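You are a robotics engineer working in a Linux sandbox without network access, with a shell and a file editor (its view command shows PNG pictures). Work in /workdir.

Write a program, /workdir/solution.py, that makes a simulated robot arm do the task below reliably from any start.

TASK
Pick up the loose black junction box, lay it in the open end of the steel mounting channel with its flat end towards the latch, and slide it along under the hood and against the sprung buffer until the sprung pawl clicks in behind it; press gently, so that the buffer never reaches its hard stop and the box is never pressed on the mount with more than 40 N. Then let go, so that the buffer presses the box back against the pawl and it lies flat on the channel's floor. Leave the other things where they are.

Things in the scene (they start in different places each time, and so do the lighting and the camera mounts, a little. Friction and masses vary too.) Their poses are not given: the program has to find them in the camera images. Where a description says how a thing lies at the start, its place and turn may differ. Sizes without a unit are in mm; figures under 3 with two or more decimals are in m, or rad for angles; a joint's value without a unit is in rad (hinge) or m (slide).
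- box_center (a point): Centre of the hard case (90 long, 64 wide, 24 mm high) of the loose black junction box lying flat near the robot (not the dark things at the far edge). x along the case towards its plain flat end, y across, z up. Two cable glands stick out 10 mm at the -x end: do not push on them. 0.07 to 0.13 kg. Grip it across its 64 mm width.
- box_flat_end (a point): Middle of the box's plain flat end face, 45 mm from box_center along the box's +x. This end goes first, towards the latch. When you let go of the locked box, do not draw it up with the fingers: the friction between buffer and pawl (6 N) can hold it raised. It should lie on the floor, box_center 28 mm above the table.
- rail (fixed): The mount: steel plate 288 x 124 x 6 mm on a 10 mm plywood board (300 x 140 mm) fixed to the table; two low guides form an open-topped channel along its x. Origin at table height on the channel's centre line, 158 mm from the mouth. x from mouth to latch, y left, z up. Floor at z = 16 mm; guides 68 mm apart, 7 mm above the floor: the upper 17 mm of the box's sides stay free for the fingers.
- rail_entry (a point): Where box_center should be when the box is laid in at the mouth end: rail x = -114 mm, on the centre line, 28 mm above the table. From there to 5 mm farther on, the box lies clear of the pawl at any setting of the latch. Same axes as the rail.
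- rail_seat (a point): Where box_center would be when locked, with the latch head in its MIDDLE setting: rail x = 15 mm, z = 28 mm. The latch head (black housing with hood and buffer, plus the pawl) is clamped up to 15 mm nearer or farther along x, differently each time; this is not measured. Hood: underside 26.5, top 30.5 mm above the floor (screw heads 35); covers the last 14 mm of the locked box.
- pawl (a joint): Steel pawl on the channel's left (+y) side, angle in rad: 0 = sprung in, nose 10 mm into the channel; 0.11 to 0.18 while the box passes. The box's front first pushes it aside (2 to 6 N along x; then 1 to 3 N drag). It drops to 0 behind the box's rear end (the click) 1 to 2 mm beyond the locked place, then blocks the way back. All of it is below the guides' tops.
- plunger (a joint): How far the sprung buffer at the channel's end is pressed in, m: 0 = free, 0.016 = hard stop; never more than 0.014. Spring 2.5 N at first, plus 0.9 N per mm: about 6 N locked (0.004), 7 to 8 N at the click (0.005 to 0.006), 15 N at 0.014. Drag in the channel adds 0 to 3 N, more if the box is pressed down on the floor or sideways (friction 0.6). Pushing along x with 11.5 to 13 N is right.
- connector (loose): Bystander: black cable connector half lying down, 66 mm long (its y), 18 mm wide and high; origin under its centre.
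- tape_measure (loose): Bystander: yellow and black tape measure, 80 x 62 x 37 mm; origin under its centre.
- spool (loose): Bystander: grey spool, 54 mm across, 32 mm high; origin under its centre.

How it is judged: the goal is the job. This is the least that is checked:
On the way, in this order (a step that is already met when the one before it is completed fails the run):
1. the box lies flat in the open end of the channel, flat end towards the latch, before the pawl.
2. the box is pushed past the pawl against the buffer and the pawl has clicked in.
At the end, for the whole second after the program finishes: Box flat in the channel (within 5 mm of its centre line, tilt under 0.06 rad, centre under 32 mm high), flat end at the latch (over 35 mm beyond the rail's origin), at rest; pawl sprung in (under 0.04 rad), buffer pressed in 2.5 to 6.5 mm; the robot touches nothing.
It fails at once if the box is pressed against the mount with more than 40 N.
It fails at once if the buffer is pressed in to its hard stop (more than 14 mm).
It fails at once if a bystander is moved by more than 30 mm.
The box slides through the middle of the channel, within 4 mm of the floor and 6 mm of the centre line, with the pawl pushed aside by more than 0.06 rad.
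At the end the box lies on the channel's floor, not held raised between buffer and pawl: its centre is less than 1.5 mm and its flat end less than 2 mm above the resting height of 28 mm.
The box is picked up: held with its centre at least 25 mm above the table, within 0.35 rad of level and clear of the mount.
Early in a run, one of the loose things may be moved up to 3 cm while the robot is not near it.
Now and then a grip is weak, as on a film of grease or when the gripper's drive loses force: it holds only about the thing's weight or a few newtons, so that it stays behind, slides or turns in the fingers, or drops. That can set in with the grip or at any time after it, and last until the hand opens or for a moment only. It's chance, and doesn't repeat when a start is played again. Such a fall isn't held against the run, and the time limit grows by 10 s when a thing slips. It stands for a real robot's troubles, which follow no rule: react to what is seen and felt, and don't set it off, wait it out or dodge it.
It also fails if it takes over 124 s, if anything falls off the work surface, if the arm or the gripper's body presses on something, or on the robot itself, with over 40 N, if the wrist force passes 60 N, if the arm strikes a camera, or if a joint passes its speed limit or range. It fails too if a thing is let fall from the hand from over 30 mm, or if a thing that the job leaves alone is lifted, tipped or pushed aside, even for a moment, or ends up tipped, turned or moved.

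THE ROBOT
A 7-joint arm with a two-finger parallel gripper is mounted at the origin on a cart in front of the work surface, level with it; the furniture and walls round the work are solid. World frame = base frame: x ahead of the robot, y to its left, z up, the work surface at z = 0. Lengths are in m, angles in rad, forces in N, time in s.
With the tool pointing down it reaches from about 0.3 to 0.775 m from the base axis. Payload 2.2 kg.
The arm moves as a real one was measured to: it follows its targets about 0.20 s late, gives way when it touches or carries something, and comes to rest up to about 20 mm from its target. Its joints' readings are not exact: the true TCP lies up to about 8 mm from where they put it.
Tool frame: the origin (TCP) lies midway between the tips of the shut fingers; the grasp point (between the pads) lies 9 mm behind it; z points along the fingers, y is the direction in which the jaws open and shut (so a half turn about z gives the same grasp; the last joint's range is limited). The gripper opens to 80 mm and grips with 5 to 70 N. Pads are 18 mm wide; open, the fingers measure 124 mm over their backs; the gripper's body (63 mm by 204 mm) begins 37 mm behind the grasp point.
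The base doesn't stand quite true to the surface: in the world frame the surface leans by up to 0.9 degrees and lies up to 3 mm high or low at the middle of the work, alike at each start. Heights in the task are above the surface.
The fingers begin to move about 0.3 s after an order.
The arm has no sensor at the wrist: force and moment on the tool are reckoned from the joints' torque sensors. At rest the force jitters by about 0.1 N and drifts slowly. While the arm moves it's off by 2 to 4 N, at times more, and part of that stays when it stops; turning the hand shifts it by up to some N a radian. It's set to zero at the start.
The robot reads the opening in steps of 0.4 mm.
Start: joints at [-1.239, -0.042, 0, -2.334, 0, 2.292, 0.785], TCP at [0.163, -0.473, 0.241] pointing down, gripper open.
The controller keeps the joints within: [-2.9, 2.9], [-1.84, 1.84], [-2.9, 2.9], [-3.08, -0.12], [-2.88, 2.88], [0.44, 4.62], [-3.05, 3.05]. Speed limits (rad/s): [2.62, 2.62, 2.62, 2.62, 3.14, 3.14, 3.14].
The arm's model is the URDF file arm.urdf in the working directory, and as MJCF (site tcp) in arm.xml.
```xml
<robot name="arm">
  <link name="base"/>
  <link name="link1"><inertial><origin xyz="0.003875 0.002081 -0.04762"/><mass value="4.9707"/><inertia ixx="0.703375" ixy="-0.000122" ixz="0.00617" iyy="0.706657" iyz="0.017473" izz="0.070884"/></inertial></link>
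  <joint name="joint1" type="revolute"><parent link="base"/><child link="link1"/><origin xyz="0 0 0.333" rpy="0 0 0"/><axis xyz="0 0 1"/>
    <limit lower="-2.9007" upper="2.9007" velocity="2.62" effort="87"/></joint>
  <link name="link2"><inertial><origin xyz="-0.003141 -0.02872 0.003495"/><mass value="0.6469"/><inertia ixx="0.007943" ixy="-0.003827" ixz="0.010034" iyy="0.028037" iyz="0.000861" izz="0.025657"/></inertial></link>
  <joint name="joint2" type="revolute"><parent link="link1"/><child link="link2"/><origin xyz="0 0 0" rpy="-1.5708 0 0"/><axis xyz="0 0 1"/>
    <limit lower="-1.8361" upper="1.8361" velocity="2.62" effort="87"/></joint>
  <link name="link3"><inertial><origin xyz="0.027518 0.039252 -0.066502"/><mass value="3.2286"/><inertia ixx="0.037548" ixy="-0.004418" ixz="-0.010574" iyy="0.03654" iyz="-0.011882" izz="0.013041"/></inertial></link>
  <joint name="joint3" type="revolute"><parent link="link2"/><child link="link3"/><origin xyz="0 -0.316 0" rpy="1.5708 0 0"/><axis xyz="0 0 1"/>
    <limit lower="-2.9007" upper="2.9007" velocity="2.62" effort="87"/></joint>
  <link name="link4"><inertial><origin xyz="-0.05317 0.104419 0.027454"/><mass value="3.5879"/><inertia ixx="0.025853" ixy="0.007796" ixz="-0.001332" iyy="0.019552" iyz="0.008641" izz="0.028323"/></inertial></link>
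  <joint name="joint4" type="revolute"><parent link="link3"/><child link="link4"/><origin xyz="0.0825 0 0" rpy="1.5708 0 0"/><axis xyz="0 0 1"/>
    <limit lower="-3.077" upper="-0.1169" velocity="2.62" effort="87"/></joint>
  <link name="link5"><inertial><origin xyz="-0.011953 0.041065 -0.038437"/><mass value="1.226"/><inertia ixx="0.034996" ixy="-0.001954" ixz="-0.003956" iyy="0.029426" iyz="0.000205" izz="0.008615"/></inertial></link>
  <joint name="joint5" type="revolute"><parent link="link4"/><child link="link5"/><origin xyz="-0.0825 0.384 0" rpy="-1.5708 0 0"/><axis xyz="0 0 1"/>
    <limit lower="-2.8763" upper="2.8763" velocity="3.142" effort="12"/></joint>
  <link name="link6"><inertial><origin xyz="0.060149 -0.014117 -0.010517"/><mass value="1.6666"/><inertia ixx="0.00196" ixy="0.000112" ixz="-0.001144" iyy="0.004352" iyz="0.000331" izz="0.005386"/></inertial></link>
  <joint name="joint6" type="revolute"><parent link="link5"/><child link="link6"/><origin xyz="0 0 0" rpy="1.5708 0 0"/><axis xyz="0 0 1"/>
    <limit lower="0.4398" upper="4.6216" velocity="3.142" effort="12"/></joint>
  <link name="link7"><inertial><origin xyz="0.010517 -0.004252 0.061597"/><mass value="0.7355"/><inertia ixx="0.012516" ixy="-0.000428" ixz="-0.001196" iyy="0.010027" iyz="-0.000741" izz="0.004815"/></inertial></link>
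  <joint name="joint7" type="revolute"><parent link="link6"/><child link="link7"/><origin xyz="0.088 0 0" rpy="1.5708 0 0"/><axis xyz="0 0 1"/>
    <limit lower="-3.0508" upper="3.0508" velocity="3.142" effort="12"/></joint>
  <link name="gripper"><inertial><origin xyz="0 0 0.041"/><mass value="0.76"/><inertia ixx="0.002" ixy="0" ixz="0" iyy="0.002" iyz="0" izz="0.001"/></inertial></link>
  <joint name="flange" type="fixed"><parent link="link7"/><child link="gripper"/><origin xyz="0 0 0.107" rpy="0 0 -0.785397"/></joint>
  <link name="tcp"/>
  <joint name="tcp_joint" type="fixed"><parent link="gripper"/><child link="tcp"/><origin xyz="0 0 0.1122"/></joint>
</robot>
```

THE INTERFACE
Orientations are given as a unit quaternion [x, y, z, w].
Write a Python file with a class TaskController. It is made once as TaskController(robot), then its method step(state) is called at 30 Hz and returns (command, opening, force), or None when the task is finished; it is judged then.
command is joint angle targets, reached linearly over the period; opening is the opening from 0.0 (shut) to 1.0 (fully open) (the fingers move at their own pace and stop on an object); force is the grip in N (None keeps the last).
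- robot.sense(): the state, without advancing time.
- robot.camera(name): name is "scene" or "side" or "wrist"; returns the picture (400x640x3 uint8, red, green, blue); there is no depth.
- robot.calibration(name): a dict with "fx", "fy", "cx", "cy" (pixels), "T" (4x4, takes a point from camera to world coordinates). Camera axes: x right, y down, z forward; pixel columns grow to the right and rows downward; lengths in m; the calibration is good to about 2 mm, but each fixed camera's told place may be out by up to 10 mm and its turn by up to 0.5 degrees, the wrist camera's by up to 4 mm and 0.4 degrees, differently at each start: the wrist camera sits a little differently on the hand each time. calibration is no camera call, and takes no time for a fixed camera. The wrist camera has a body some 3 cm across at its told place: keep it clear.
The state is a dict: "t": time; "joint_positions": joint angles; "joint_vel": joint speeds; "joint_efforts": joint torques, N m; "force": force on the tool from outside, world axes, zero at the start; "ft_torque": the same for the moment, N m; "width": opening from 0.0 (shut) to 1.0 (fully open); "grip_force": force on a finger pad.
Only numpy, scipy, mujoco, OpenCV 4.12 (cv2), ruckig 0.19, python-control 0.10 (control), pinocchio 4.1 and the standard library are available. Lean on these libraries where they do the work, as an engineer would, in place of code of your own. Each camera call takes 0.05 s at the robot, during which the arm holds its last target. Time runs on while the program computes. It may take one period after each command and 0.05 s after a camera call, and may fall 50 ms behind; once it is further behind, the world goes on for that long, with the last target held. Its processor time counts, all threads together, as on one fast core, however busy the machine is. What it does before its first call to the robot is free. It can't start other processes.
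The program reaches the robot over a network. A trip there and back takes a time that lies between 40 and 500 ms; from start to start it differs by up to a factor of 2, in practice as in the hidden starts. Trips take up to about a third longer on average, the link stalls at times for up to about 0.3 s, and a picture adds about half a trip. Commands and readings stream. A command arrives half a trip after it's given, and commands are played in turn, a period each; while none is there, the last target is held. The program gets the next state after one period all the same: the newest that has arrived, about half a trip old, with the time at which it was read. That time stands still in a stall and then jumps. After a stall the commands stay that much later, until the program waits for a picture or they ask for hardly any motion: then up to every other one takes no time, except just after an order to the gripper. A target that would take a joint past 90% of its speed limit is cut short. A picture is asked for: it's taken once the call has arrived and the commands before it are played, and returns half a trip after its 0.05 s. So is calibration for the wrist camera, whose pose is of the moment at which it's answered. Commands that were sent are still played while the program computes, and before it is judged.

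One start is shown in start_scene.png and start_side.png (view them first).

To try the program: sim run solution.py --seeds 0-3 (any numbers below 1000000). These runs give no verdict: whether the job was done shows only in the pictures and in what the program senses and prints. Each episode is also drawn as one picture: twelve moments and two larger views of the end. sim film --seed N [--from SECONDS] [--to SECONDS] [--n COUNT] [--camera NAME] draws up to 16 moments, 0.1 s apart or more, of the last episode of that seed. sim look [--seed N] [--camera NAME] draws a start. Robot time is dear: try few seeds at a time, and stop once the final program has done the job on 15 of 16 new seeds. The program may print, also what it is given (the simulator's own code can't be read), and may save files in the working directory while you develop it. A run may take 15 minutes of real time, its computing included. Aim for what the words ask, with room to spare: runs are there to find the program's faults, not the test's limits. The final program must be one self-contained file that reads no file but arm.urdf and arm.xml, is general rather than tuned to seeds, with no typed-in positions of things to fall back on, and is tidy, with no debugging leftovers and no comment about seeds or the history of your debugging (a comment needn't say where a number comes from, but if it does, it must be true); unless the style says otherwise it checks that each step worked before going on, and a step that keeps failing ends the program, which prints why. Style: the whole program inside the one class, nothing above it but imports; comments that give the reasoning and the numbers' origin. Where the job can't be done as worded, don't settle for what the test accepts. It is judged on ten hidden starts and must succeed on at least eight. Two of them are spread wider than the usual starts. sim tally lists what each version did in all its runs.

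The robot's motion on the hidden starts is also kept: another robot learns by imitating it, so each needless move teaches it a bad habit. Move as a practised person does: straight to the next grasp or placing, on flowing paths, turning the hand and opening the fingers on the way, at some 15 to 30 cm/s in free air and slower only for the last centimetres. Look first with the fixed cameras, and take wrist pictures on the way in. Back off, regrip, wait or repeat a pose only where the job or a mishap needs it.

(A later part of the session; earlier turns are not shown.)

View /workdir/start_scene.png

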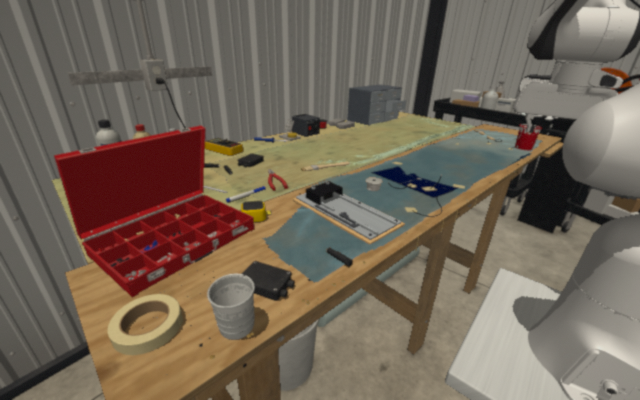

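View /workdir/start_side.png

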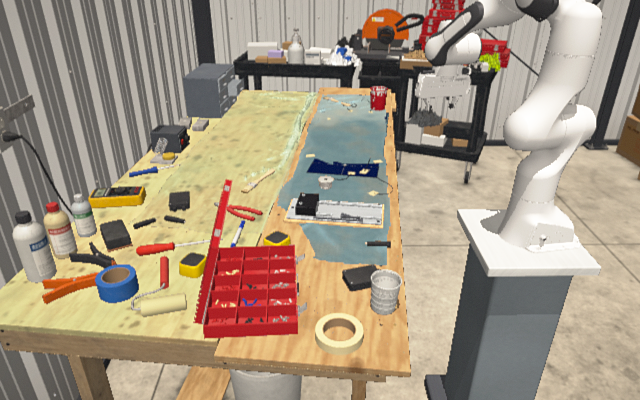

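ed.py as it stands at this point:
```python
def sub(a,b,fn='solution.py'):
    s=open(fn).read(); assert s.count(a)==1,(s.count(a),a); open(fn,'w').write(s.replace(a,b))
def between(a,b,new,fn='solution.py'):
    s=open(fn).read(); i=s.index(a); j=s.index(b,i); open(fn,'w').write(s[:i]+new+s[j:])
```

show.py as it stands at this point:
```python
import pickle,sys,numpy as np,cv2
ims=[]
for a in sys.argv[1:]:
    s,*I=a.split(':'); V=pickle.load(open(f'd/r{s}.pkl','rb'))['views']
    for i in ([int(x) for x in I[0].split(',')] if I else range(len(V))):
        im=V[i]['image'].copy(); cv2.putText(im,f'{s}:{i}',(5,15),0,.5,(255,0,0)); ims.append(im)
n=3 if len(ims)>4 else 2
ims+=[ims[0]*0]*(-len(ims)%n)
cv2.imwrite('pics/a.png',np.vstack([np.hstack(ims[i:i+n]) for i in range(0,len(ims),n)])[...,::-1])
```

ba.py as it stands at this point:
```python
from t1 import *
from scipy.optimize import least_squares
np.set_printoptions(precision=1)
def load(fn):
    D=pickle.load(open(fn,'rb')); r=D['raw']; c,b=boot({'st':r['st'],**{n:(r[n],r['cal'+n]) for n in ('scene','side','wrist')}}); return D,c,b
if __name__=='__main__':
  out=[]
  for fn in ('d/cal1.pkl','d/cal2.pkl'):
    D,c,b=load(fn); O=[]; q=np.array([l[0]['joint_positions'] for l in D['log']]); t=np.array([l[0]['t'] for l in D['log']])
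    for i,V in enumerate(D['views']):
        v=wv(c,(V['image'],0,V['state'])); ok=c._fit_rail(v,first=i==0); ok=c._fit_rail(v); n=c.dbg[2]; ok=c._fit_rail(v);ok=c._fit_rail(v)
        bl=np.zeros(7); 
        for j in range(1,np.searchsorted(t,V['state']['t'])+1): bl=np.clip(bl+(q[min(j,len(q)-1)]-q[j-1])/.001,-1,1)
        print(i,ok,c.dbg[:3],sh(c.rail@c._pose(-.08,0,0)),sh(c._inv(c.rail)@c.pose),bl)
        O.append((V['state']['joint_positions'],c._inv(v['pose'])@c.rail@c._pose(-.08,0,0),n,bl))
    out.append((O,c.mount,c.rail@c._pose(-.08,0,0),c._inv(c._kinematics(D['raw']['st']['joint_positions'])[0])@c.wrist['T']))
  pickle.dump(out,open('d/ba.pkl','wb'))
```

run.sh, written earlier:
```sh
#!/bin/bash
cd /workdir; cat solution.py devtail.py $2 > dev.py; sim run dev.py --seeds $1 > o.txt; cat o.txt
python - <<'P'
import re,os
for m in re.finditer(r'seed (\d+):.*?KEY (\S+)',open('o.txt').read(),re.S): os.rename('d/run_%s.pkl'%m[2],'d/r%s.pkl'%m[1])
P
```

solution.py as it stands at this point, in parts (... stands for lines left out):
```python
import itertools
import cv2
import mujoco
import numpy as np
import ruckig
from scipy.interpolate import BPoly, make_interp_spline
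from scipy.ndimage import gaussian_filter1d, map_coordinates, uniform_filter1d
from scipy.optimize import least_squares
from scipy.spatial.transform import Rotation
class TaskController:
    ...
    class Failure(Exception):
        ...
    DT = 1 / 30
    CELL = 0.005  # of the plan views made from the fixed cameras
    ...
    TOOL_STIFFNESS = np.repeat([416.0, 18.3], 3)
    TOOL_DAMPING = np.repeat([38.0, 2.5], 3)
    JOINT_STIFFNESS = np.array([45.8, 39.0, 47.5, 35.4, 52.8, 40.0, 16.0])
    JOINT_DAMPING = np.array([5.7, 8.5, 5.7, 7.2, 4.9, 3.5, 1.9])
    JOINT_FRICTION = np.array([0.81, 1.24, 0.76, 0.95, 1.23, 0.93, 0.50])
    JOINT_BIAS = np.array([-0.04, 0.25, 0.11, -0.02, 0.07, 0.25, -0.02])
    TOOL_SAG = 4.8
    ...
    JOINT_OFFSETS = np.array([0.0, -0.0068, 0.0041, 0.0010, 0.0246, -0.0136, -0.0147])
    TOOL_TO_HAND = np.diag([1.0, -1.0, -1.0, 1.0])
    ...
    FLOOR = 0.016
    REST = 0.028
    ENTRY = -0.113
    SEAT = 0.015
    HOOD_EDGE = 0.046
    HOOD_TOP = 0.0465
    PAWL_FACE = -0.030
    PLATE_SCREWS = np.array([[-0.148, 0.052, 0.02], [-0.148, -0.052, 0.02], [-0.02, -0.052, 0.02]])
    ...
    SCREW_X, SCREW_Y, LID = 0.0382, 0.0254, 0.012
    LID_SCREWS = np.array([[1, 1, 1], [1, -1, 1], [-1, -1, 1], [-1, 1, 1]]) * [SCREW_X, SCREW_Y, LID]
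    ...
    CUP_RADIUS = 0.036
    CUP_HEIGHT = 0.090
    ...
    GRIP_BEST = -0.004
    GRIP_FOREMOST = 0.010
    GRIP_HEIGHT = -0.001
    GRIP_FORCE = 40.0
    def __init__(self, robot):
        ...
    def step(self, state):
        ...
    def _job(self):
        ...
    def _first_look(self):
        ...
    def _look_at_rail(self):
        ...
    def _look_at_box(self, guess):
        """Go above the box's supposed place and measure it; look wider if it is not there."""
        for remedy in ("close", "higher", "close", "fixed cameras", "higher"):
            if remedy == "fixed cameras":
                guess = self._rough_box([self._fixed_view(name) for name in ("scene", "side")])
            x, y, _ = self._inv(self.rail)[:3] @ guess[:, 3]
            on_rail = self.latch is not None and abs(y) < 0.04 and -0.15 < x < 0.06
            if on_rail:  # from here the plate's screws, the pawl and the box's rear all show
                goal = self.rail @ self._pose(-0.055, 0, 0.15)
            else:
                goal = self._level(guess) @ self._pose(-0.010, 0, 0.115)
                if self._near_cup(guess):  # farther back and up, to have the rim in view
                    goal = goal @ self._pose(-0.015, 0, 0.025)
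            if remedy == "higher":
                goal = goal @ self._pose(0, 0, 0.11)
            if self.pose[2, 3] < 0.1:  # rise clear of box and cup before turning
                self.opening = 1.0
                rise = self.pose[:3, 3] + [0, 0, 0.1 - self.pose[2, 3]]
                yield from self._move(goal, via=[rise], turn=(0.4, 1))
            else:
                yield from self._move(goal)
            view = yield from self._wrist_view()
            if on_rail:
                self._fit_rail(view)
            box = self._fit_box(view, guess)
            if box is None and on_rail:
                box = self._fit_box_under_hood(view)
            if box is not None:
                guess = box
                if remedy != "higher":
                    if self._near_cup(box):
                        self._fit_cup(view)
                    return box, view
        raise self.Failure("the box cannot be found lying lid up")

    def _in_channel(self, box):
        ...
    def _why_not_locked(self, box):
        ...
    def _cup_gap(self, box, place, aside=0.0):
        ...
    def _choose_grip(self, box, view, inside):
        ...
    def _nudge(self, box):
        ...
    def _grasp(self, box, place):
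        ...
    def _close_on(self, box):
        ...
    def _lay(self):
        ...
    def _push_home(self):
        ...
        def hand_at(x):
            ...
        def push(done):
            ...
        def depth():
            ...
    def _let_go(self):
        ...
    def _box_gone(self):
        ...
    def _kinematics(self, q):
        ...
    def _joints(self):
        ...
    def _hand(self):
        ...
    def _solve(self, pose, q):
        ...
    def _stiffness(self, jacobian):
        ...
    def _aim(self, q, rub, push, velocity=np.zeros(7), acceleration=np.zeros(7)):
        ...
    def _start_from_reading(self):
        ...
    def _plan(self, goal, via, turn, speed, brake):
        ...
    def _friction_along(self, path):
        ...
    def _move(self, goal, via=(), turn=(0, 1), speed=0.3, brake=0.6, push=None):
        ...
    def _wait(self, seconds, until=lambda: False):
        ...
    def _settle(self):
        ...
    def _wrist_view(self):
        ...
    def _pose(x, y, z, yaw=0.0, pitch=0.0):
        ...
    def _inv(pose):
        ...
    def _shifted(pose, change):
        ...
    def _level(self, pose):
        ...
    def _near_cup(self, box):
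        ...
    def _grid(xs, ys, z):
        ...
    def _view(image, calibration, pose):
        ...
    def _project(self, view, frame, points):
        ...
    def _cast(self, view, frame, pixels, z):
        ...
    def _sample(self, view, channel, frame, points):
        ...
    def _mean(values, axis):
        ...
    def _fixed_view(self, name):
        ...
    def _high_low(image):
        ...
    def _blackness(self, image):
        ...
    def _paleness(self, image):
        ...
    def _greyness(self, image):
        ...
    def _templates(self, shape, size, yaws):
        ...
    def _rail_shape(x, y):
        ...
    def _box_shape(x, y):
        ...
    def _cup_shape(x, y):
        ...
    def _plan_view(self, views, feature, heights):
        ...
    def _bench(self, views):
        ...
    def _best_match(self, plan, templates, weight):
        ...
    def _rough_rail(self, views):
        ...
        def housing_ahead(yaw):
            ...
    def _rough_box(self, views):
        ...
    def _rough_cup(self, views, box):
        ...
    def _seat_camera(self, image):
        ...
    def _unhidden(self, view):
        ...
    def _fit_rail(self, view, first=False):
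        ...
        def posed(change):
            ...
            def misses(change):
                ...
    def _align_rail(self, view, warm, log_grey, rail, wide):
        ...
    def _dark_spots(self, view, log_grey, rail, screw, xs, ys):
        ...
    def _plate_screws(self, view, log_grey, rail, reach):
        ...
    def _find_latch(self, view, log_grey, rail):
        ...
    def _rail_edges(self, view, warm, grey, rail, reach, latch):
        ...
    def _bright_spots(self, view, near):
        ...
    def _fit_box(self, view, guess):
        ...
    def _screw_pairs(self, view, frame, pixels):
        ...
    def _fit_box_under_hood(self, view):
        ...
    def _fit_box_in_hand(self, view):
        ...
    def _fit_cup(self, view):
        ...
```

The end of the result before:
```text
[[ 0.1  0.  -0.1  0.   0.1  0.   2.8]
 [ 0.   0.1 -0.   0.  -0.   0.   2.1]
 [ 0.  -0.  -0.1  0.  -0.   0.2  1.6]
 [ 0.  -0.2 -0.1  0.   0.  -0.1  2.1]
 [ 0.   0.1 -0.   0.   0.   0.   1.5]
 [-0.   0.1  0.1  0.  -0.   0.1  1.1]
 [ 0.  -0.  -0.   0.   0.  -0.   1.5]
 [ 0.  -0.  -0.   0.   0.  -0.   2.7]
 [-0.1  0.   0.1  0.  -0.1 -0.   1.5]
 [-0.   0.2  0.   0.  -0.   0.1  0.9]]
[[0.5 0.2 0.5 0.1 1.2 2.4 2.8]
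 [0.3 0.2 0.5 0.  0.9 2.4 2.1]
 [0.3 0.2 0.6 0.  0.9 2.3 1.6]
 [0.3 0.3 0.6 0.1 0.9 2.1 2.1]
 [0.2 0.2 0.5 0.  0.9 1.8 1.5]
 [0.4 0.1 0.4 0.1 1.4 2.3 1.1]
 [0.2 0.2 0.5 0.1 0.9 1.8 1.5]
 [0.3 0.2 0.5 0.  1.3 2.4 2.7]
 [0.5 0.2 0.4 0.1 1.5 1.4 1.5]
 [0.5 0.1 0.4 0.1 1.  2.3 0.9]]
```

```bash
cd /workdir; python - <<'E'
from ed import *
sub('self._pose(-0.015, 0, 0.025)','self._pose(-0.007, 0, 0.03)')
E
./run.sh 1,5,7
```

```text
seed 1: ran (23.14 s, 0.2 s of it while the program computed)
  peaks (forces smoothed over 0.04 s; joint_speed as a share of its limit): {'wrist_N': 8.2, 'joint_speed': 0.24}
  printed:
    0.00 rough [580.  -85.  130.9] [515. 195.   0.] [0.45 0.32] [0.35 0.89 0.68] mount [76.9   9.68 92.83] trip 0.28
    5.11 pic err [ 0.9  1.1 -0.1 -0.6 -0.5  2.3] v 0.002 F [1.42 4.92 0.93]
    5.11   rail True [481.2 -93.9   4.    3.1   2.8  83. ] latch -9.0 [100, 102, 3] [ 0.12 -0.07 -0.   -0.02 -0.15  0.06]
    7.73 pic err [-0.6 -1.1 -0.7 -0.2  3.1 -2.6] v 0.001 F [1.18 3.95 0.68]
    7.73   box [543.4 179.4  17.8   8.9   6.7 -17.2] (array([ -28.4,  267.3,   13.2,    6.1,    3.6, -100.2]), 'miss 0.41', array([0.73, 0.04, 0.  , 0.  ], dtype=float32))
    7.73   cup [449.29 312.73] [ 4.75  0.84 47.   -1.   -2.  ]
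    7.73   grip -0.003999999999999976 gap 0.031707975941674425
    10.40 closed None w 0.790 40.0 [ 4.7  1.6  1.2  1.4 -2.5  1.9] F [0.54 4.41 0.36]
    12.93 pic err [-1.  -0.1 -0.7  0.5  3.   1.6] v 0.001 F [1.01 6.15 0.08]
    12.93   inhand slip False [-0.42  0.14  1.21] 4.6 [ 4.3 -0.   2.4 -0.  -2.5  4.6]
    12.93   rail True [481.3 -93.9   4.2   3.1   1.9  82.6] latch -9.0 [38, 38, 0] []
    14.82 settled err [-0.9  0.1  1.3  0.8  2.3 -1.4] F [0.79 5.53 2.97] M [0.11 0.19 0.47] w 0.790
    17.78 settled err [ 0.9 -1.9  0.8 -2.   1.9  0.9] F [-6.57  4.14  0.59] M [-0.34  1.64  0.49] w 0.790
    21.73 pic err [ 0.7 -1.2  1.5 -0.8 -3.7 -2.6] v 0.003 F [1.83 5.18 0.53]
    21.73   rail True [481.2 -93.9   4.    3.1   2.4  82.8] latch -9.0 [86, 86, 3] [ 0.14 -0.09 -0.21 -0.19 -0.29  0.15]
    21.73   box None None
    21.73   FINAL [ 2.8 -1.8 -0.8  0.   0.  -4.6]
    The box is locked and lies flat.
    KEY 0.13664
seed 5: ran (10.03 s, 0.12 s of it while the program computed)
  peaks (forces smoothed over 0.04 s; joint_speed as a share of its limit): {'wrist_N': 0.99, 'joint_speed': 0.23}
  printed:
    0.00 rough [ 575.  -155.  -261.8] [ 460.   185.  -261.8] [0.46 0.31] [0.49 0.78 0.44] mount [72.99 13.02 95.5 ] trip 0.37
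    5.64 pic err [ 0.4  1.4 -0.  -0.5 -0.6  2.3] v 0.003 F [-0.3  -3.11 -0.09]
    5.64   rail True [ 476.7 -132.2    4.2    0.3    1.7 -187.2] latch -13.2 [103, 103, 3] [-0.11 -0.02  0.01  0.04 -0.29  0.  ]
    8.57 pic err [-0.1 -1.2 -1.1 -1.6  3.4 -2.8] v 0.002 F [-0.43 -2.72  0.26]
    8.57   box [ 433.6  197.3   17.7    3.6    8.8 -363.1] (array([-216.6,  315.8,   13.3,    3.6,    7.1, -175.9]), 'miss 0.31', array([1.  , 0.  , 0.03, 0.  ], dtype=float32))
    8.57   cup [448.15 312.94] [  5.36   1.47  61.   -12.     3.  ]
    8.57   grip None gap None
    Stopped at 8.0 s: the way leaves the arm's reach
    KEY 0.12756
seed 7: ran (39.67 s, 0.28 s of it while the program computed)
  peaks (forces smoothed over 0.04 s; joint_speed as a share of its limit): {'wrist_N': 9.04, 'joint_speed': 0.64}
  printed:
    0.00 rough [ 570.  -115.  -261.8] [530.  230.  654.5] [0.46 0.31] [0.37 0.65 0.66] mount [75.37 10.99 92.57] trip 0.29
    5.03 pic err [ 0.4  1.3 -0.1 -0.4 -0.5  2.2] v 0.004 F [-1.66  0.87  1.14]
    5.03   rail True [ 476.2  -96.     3.9    2.3    4.7 -204.1] latch -5.7 [103, 103, 3] [ 0.18 -0.17  0.43 -0.   -0.24  0.12]
    7.95 pic err [-1.2 -0.6 -0.5  1.4  2.1 -2.4] v 0.002 F [-2.89 -0.16  1.02]
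    7.95   box [524.3 221.   17.4   8.3   5.8 577.3] (array([-130.2,  320.2,   12.7,    3.3,    4.1,  781.4]), 'miss 0.40', array([1.28, 0.3 , 0.  , 0.  ], dtype=float32))
    7.95   cup [450.4  315.69] [ 4.3   1.18 78.   -5.    6.  ]
    7.95   grip None gap None
    14.59 pic err [ 1.2  0.3  0.9 -0.8 -3.3 -1. ] v 0.003 F [-3.4  -0.01 -0.57]
    14.59   box [541.5 194.8  17.5   8.6   6.  580.2] (array([-108. ,  298.1,   13. ,    3.6,    4.3,  784.3]), 'miss 0.30', array([1.27, 0.31, 0.  , 0.  ], dtype=float32))
    14.59   cup [451.8  316.38] [ 5.76  0.96 50.    1.    1.  ]
    Going on at 14.6 s: the box had to be pushed clear of the cup
    14.59   grip -0.003999999999999976 gap 0.012755126354764605
    17.18 closed None w 0.790 40.0 [ 5.5  1.   1.1 -0.  -2.6  1.9] F [-3.5   0.39 -0.11]
    20.00 pic err [-0.9 -0.4 -0.7 -0.3  3.1  1.4] v 0.002 F [-2.34  1.54 -0.49]
    20.00   inhand slip True [-12.04   2.83 -17.93] 4.1 [ -6.5   2.7 -16.8  -0.   -2.6   4.1]
    20.00   rail True [ 476.3  -95.5    4.1    2.4    2.2 -202.9] latch -5.7 [38, 38, 0] []
    22.16 settled err [-2.6 -0.5 -4.7  0.6  8.7 -2.9] F [-1.48  0.66 -0.98] M [0.16 0.13 0.09] w 0.790
    24.88 pic err [ 0.6 -0.4  0.1  1.3 -0.1 -2.3] v 0.002 F [-1.91  0.49  0.17]
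    24.88   rail True [ 476.2  -95.9    3.7    2.4    4.1 -204. ] latch -5.7 [86, 86, 3] [ 0.22 -0.18  0.18 -0.31 -0.42  0.36]
    24.88   box [ 484.3 -101.    34.7 -120.7    9.7 -210.9] (array([-104.2,   -3.3,   31. , -123.1,    5.6,   -6.9]), 'miss 0.26', array([1.28, 0.19, 0.56, 0.44], dtype=float32))
    Going on at 24.9 s: the box slipped in the fingers
    24.88   grip -0.00799999999999998 gap 0.27358800708143854
    27.49 closed None w 0.790 40.1 [ 8.9 -0.3  1.8 -0.3 -3.  -0.5] F [-1.38  0.8   0.34]
    29.25 pic err [-0.6 -0.7 -1.4  0.7  3.8  1.2] v 0.002 F [-0.96  0.87 -0.37]
    29.25   inhand slip False [ 1.12 -0.06  1.94] 0.3 [10.  -0.1  3.7 -0.  -3.   0.3]
    29.25   rail True [ 476.4  -95.4    3.9    2.3    1.2 -204.2] latch -5.7 [30, 30, 0] []
    31.17 settled err [-0.9  0.6  1.5 -0.2  3.   1.7] F [-3.16  0.73  3.34] M [0.1  0.57 0.13] w 0.790
    34.25 settled err [-1.2 -1.3  0.5 -4.4  7.1  0.6] F [-11.2   -0.25   1.83] M [0.38 2.06 0.08] w 0.790
    38.18 pic err [ 0.9  0.8  1.5 -1.1 -3.6 -0.5] v 0.002 F [-1.07  1.13 -0.57]
    38.18   rail True [ 476.3  -95.9    3.9    2.3    3.3 -204. ] latch -5.7 [86, 86, 3] [ 0.26 -0.16  0.15 -0.28 -0.32  0.31]
    38.18   box None None
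    38.18   FINAL [-0.7 -0.4 -1.1 -0.   0.   0.9]
    The box is locked and lies flat.
    KEY 0.10368
seed 1 drawn, picture: /workdir/pics/film_24_1.png
seed 5 drawn, picture: /workdir/pics/film_24_5.png
seed 7 drawn, picture: /workdir/pics/film_24_7.png
3 run
```

```bash
cd /workdir; python show.py 7:1,2,3,4,5,6 1:0,3 5:1
```

View /workdir/pics/a.png

View /workdir/pics/film_24_7.png

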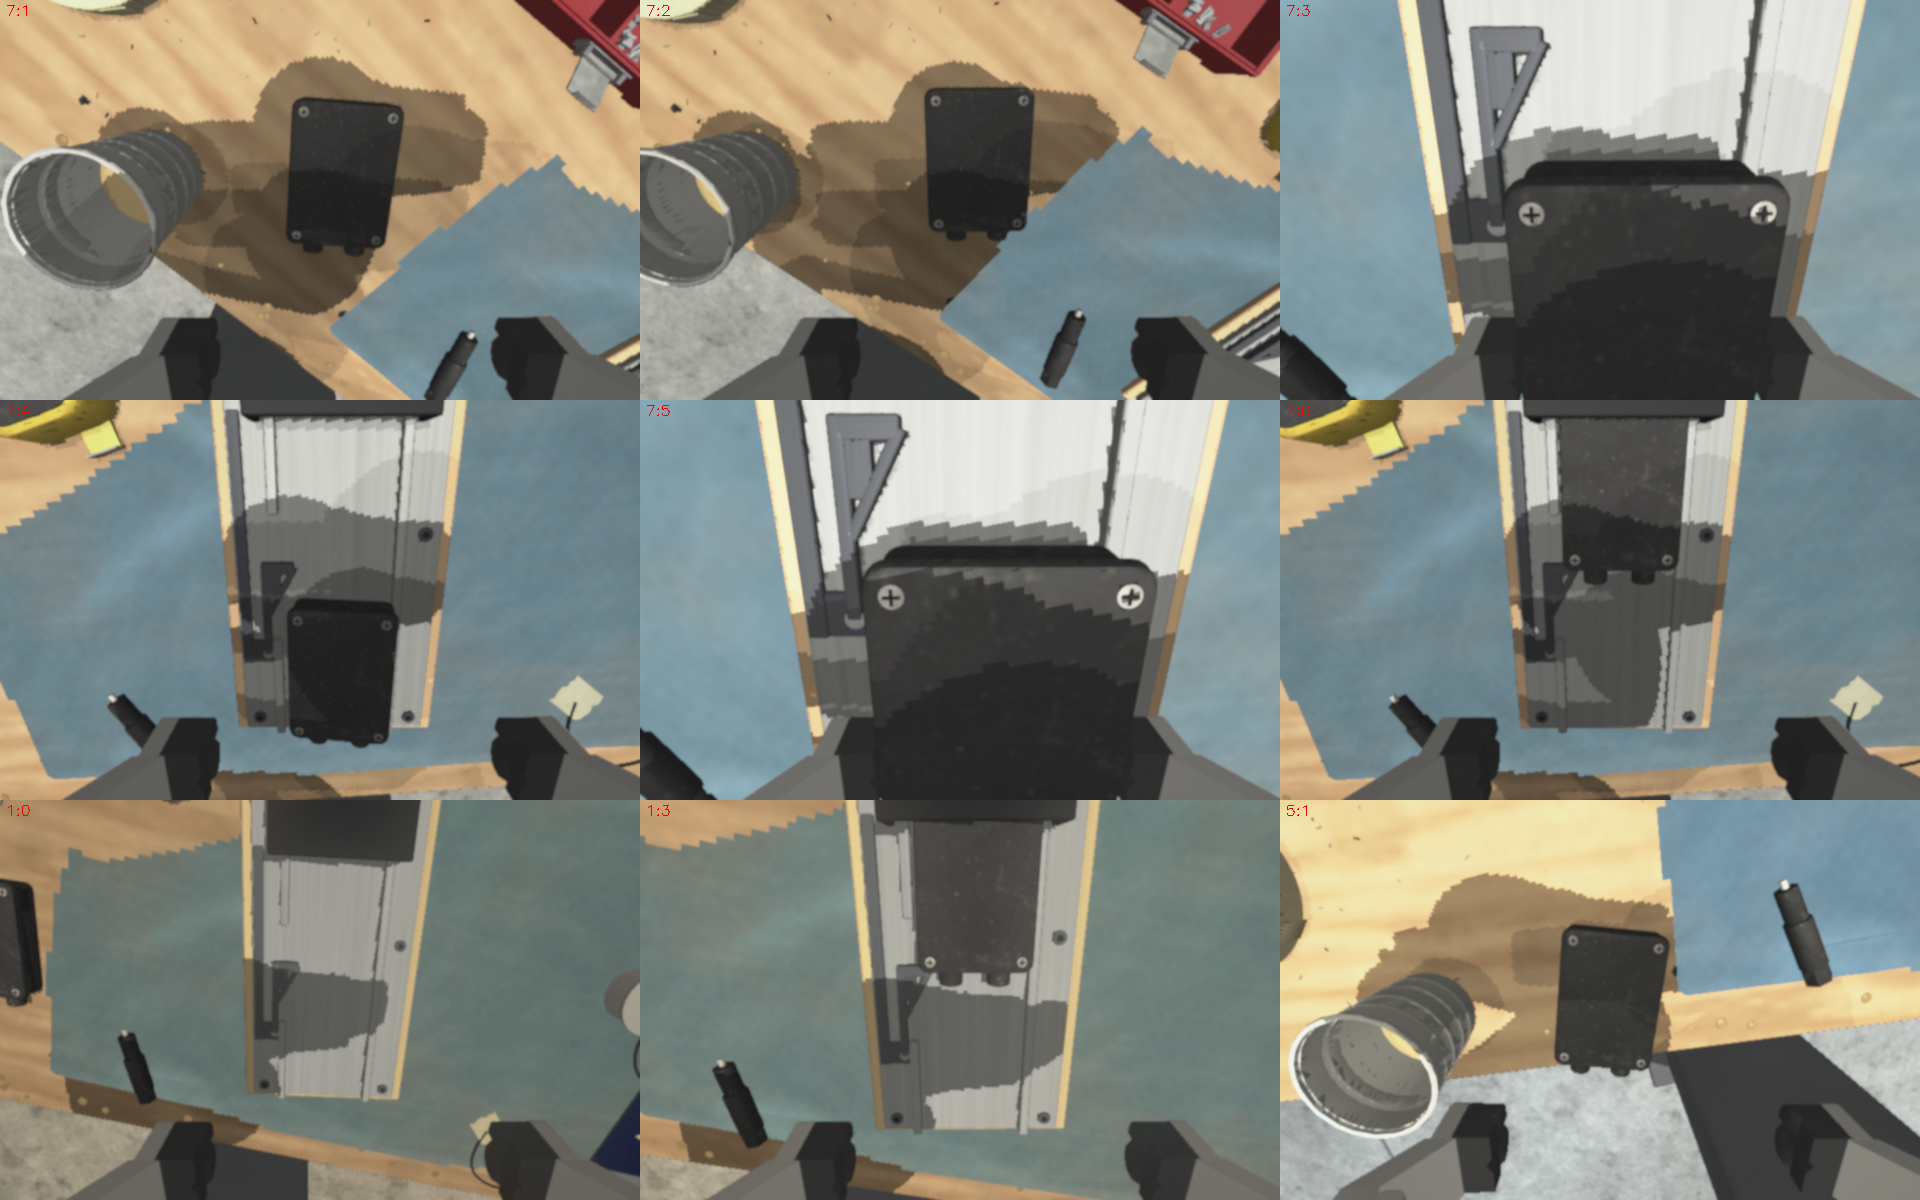

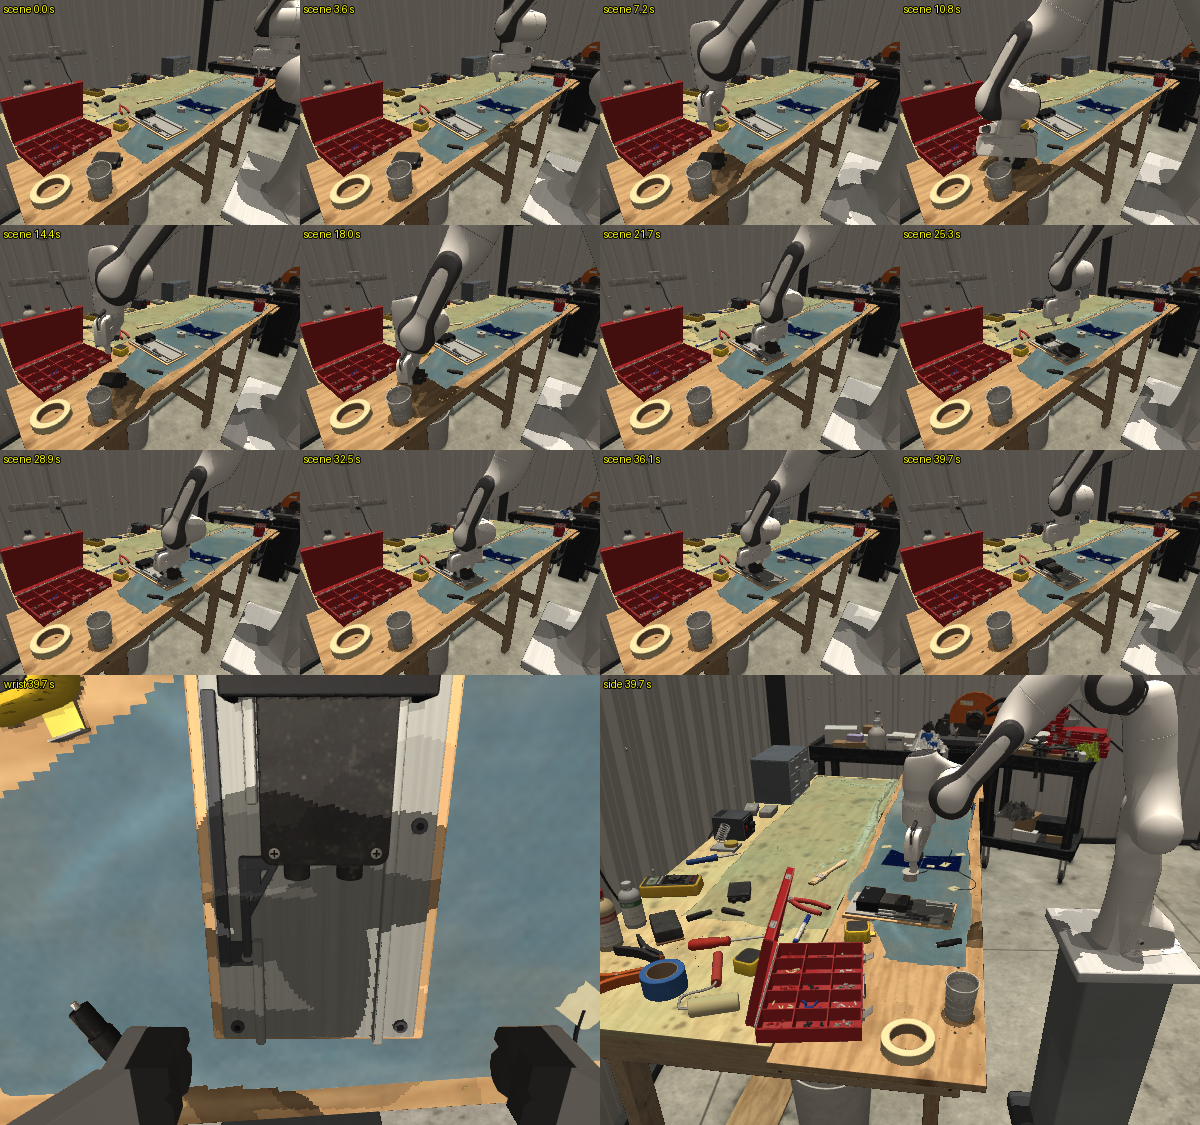

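```bash
cd /workdir; cat > t4.py <<'E'
from ba import *
np.set_printoptions(precision=2)
c=TC(None); P=c._pose
for x,y,yaw in [(.434,.197,-.36),(.43,.2,-.6),(.45,.21,0),(.52,.22,.58)]:
  for lean in (12,20,25):
    q=np.array([.4,0,0,-2.4,0,2.4,1.2]); h=P(x,y,.015,yaw); st=h@P(-.017,0,.145); g=h@P(0,.05,.002,np.pi/2,-np.radians(lean)); mx=0
    for i in range(8): q=c._solve(st,q)
    for u in np.linspace(0,1,50):
        T=h@P(0,.05*u,.145*(1-u*u),np.pi/2*u,-np.radians(lean)*u); q=c._solve(T,c._solve(T,q))
    print(x,y,yaw,lean,q,np.linalg.svd(np.vstack([c._kinematics(q)[1],np.eye(7)[2]]))[1][-1].round(3))
# lid screws: range consistency
np.set_printoptions(precision=1)
for sx,sy in [(.0382,.0254),(.038,.025),(.038,.0252),(.0378,.0252)]:
    TC.SCREW_X,TC.SCREW_Y=sx,sy; TC.LID_SCREWS=np.array([[1,1,1],[1,-1,1],[-1,-1,1],[-1,1,1]])*[sx,sy,.012]; print(sx,sy)
    c,b=boot(pickle.load(open(f'd/st_5.pkl','rb'))); Pp=pickle.load(open(f'd/sv5.pkl','rb'))[1]; c._fit_rail(wv(c,Pp[0]),True); c._fit_rail(wv(c,Pp[4]))
    for i in (0,8,6,7): print('  ',sh(c._fit_box(wv(c,Pp[i]),b)),c.dbg[0].round(2),c.dbg[1]*1e3)
E
OMP_NUM_THREADS=1 python t4.py
```

```text
0.434 0.197 -0.36 12 [ 0.56  0.5   0.   -2.35  0.8   2.97 -0.64] 0.086
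0.434 0.197 -0.36 20 [ 0.57  0.51  0.   -2.3   1.36  2.93 -1.17] 0.094
0.434 0.197 -0.36 25 [ 0.55  0.51  0.   -2.29  1.6   2.88 -1.42] 0.107
0.43 0.2 -0.6 12 [ 0.57  0.51  0.   -2.35  0.77  3.02 -0.37] 0.069
0.43 0.2 -0.6 20 [ 0.6   0.53  0.   -2.28  1.5   3.02 -1.06] 0.076
0.43 0.2 -0.6 25 [ 0.58  0.53  0.   -2.25  1.82  2.97 -1.4 ] 0.088
0.45 0.21 0 12 [ 0.55  0.51  0.   -2.31  0.7   2.86 -0.9 ] 0.119
0.45 0.21 0 20 [ 0.54  0.51  0.   -2.28  1.09  2.8  -1.28] 0.125
0.45 0.21 0 25 [ 0.52  0.51  0.   -2.27  1.25  2.74 -1.45] 0.138
0.52 0.22 0.58 12 [ 0.47  0.59  0.   -2.12  0.44  2.64 -1.29] 0.191
0.52 0.22 0.58 20 [ 0.43  0.6   0.   -2.07  0.63  2.53 -1.48] 0.191
0.52 0.22 0.58 25 [ 0.4   0.62  0.   -2.04  0.71  2.45 -1.56] 0.193
0.0382 0.0254
   [ 459.6  186.9   14.4   -7.     1.4 -360.5] 0.14 [ 2.4 -1.2]
   [ 433.3  196.8   17.8    5.6    5.5 -362.9] 0.41 [-10.2  -5.3]
   [ 433.3  197.3   17.3    2.     6.4 -362.5] 0.36 [-6.5 -6.2]
   [ 433.2  197.5   17.9    4.1    7.3 -362.3] 0.35 [-8.6 -7.2]
0.038 0.025
   [ 461.3  183.9   17.8   -3.6   -2.8 -363.8] 0.12 [-1.  3.]
   [ 433.8  197.5   19.7   -1.     3.4 -361.6] 0.14 [-3.6 -3.2]
   [ 434.5  197.    19.7    1.    -1.3 -362. ] 0.24 [-5.6  1.5]
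   [ 434.4  197.1   19.9    4.    -1.9 -362.2] 0.34 [-8.5  2. ]
0.038 0.0252
   [ 460.6  185.    16.5   -6.1    0.3 -361.3] 0.12 [ 1.6 -0.2]
   [ 433.7  197.4   19.3    4.     5.  -362.6] 0.34 [-8.5 -4.8]
   [ 434.   197.1   18.7    1.7    4.4 -362.4] 0.32 [-6.3 -4.3]
   [ 433.9  197.2   19.     4.1    5.  -362.3] 0.34 [-8.6 -4.9]
0.0378 0.0252
   [ 461.   184.2   17.3   -7.8    2.4 -359.7] 0.17 [ 3.3 -2.2]
   [ 434.   197.8   20.3    7.3    6.  -363.2] 0.47 [-11.9  -5.8]
   [ 434.2  197.1   19.2    2.2    8.2 -362.6] 0.39 [-6.7 -8.1]
   [ 434.1  197.2   19.3    4.1    9.6 -362.3] 0.38 [-8.7 -9.4]
```

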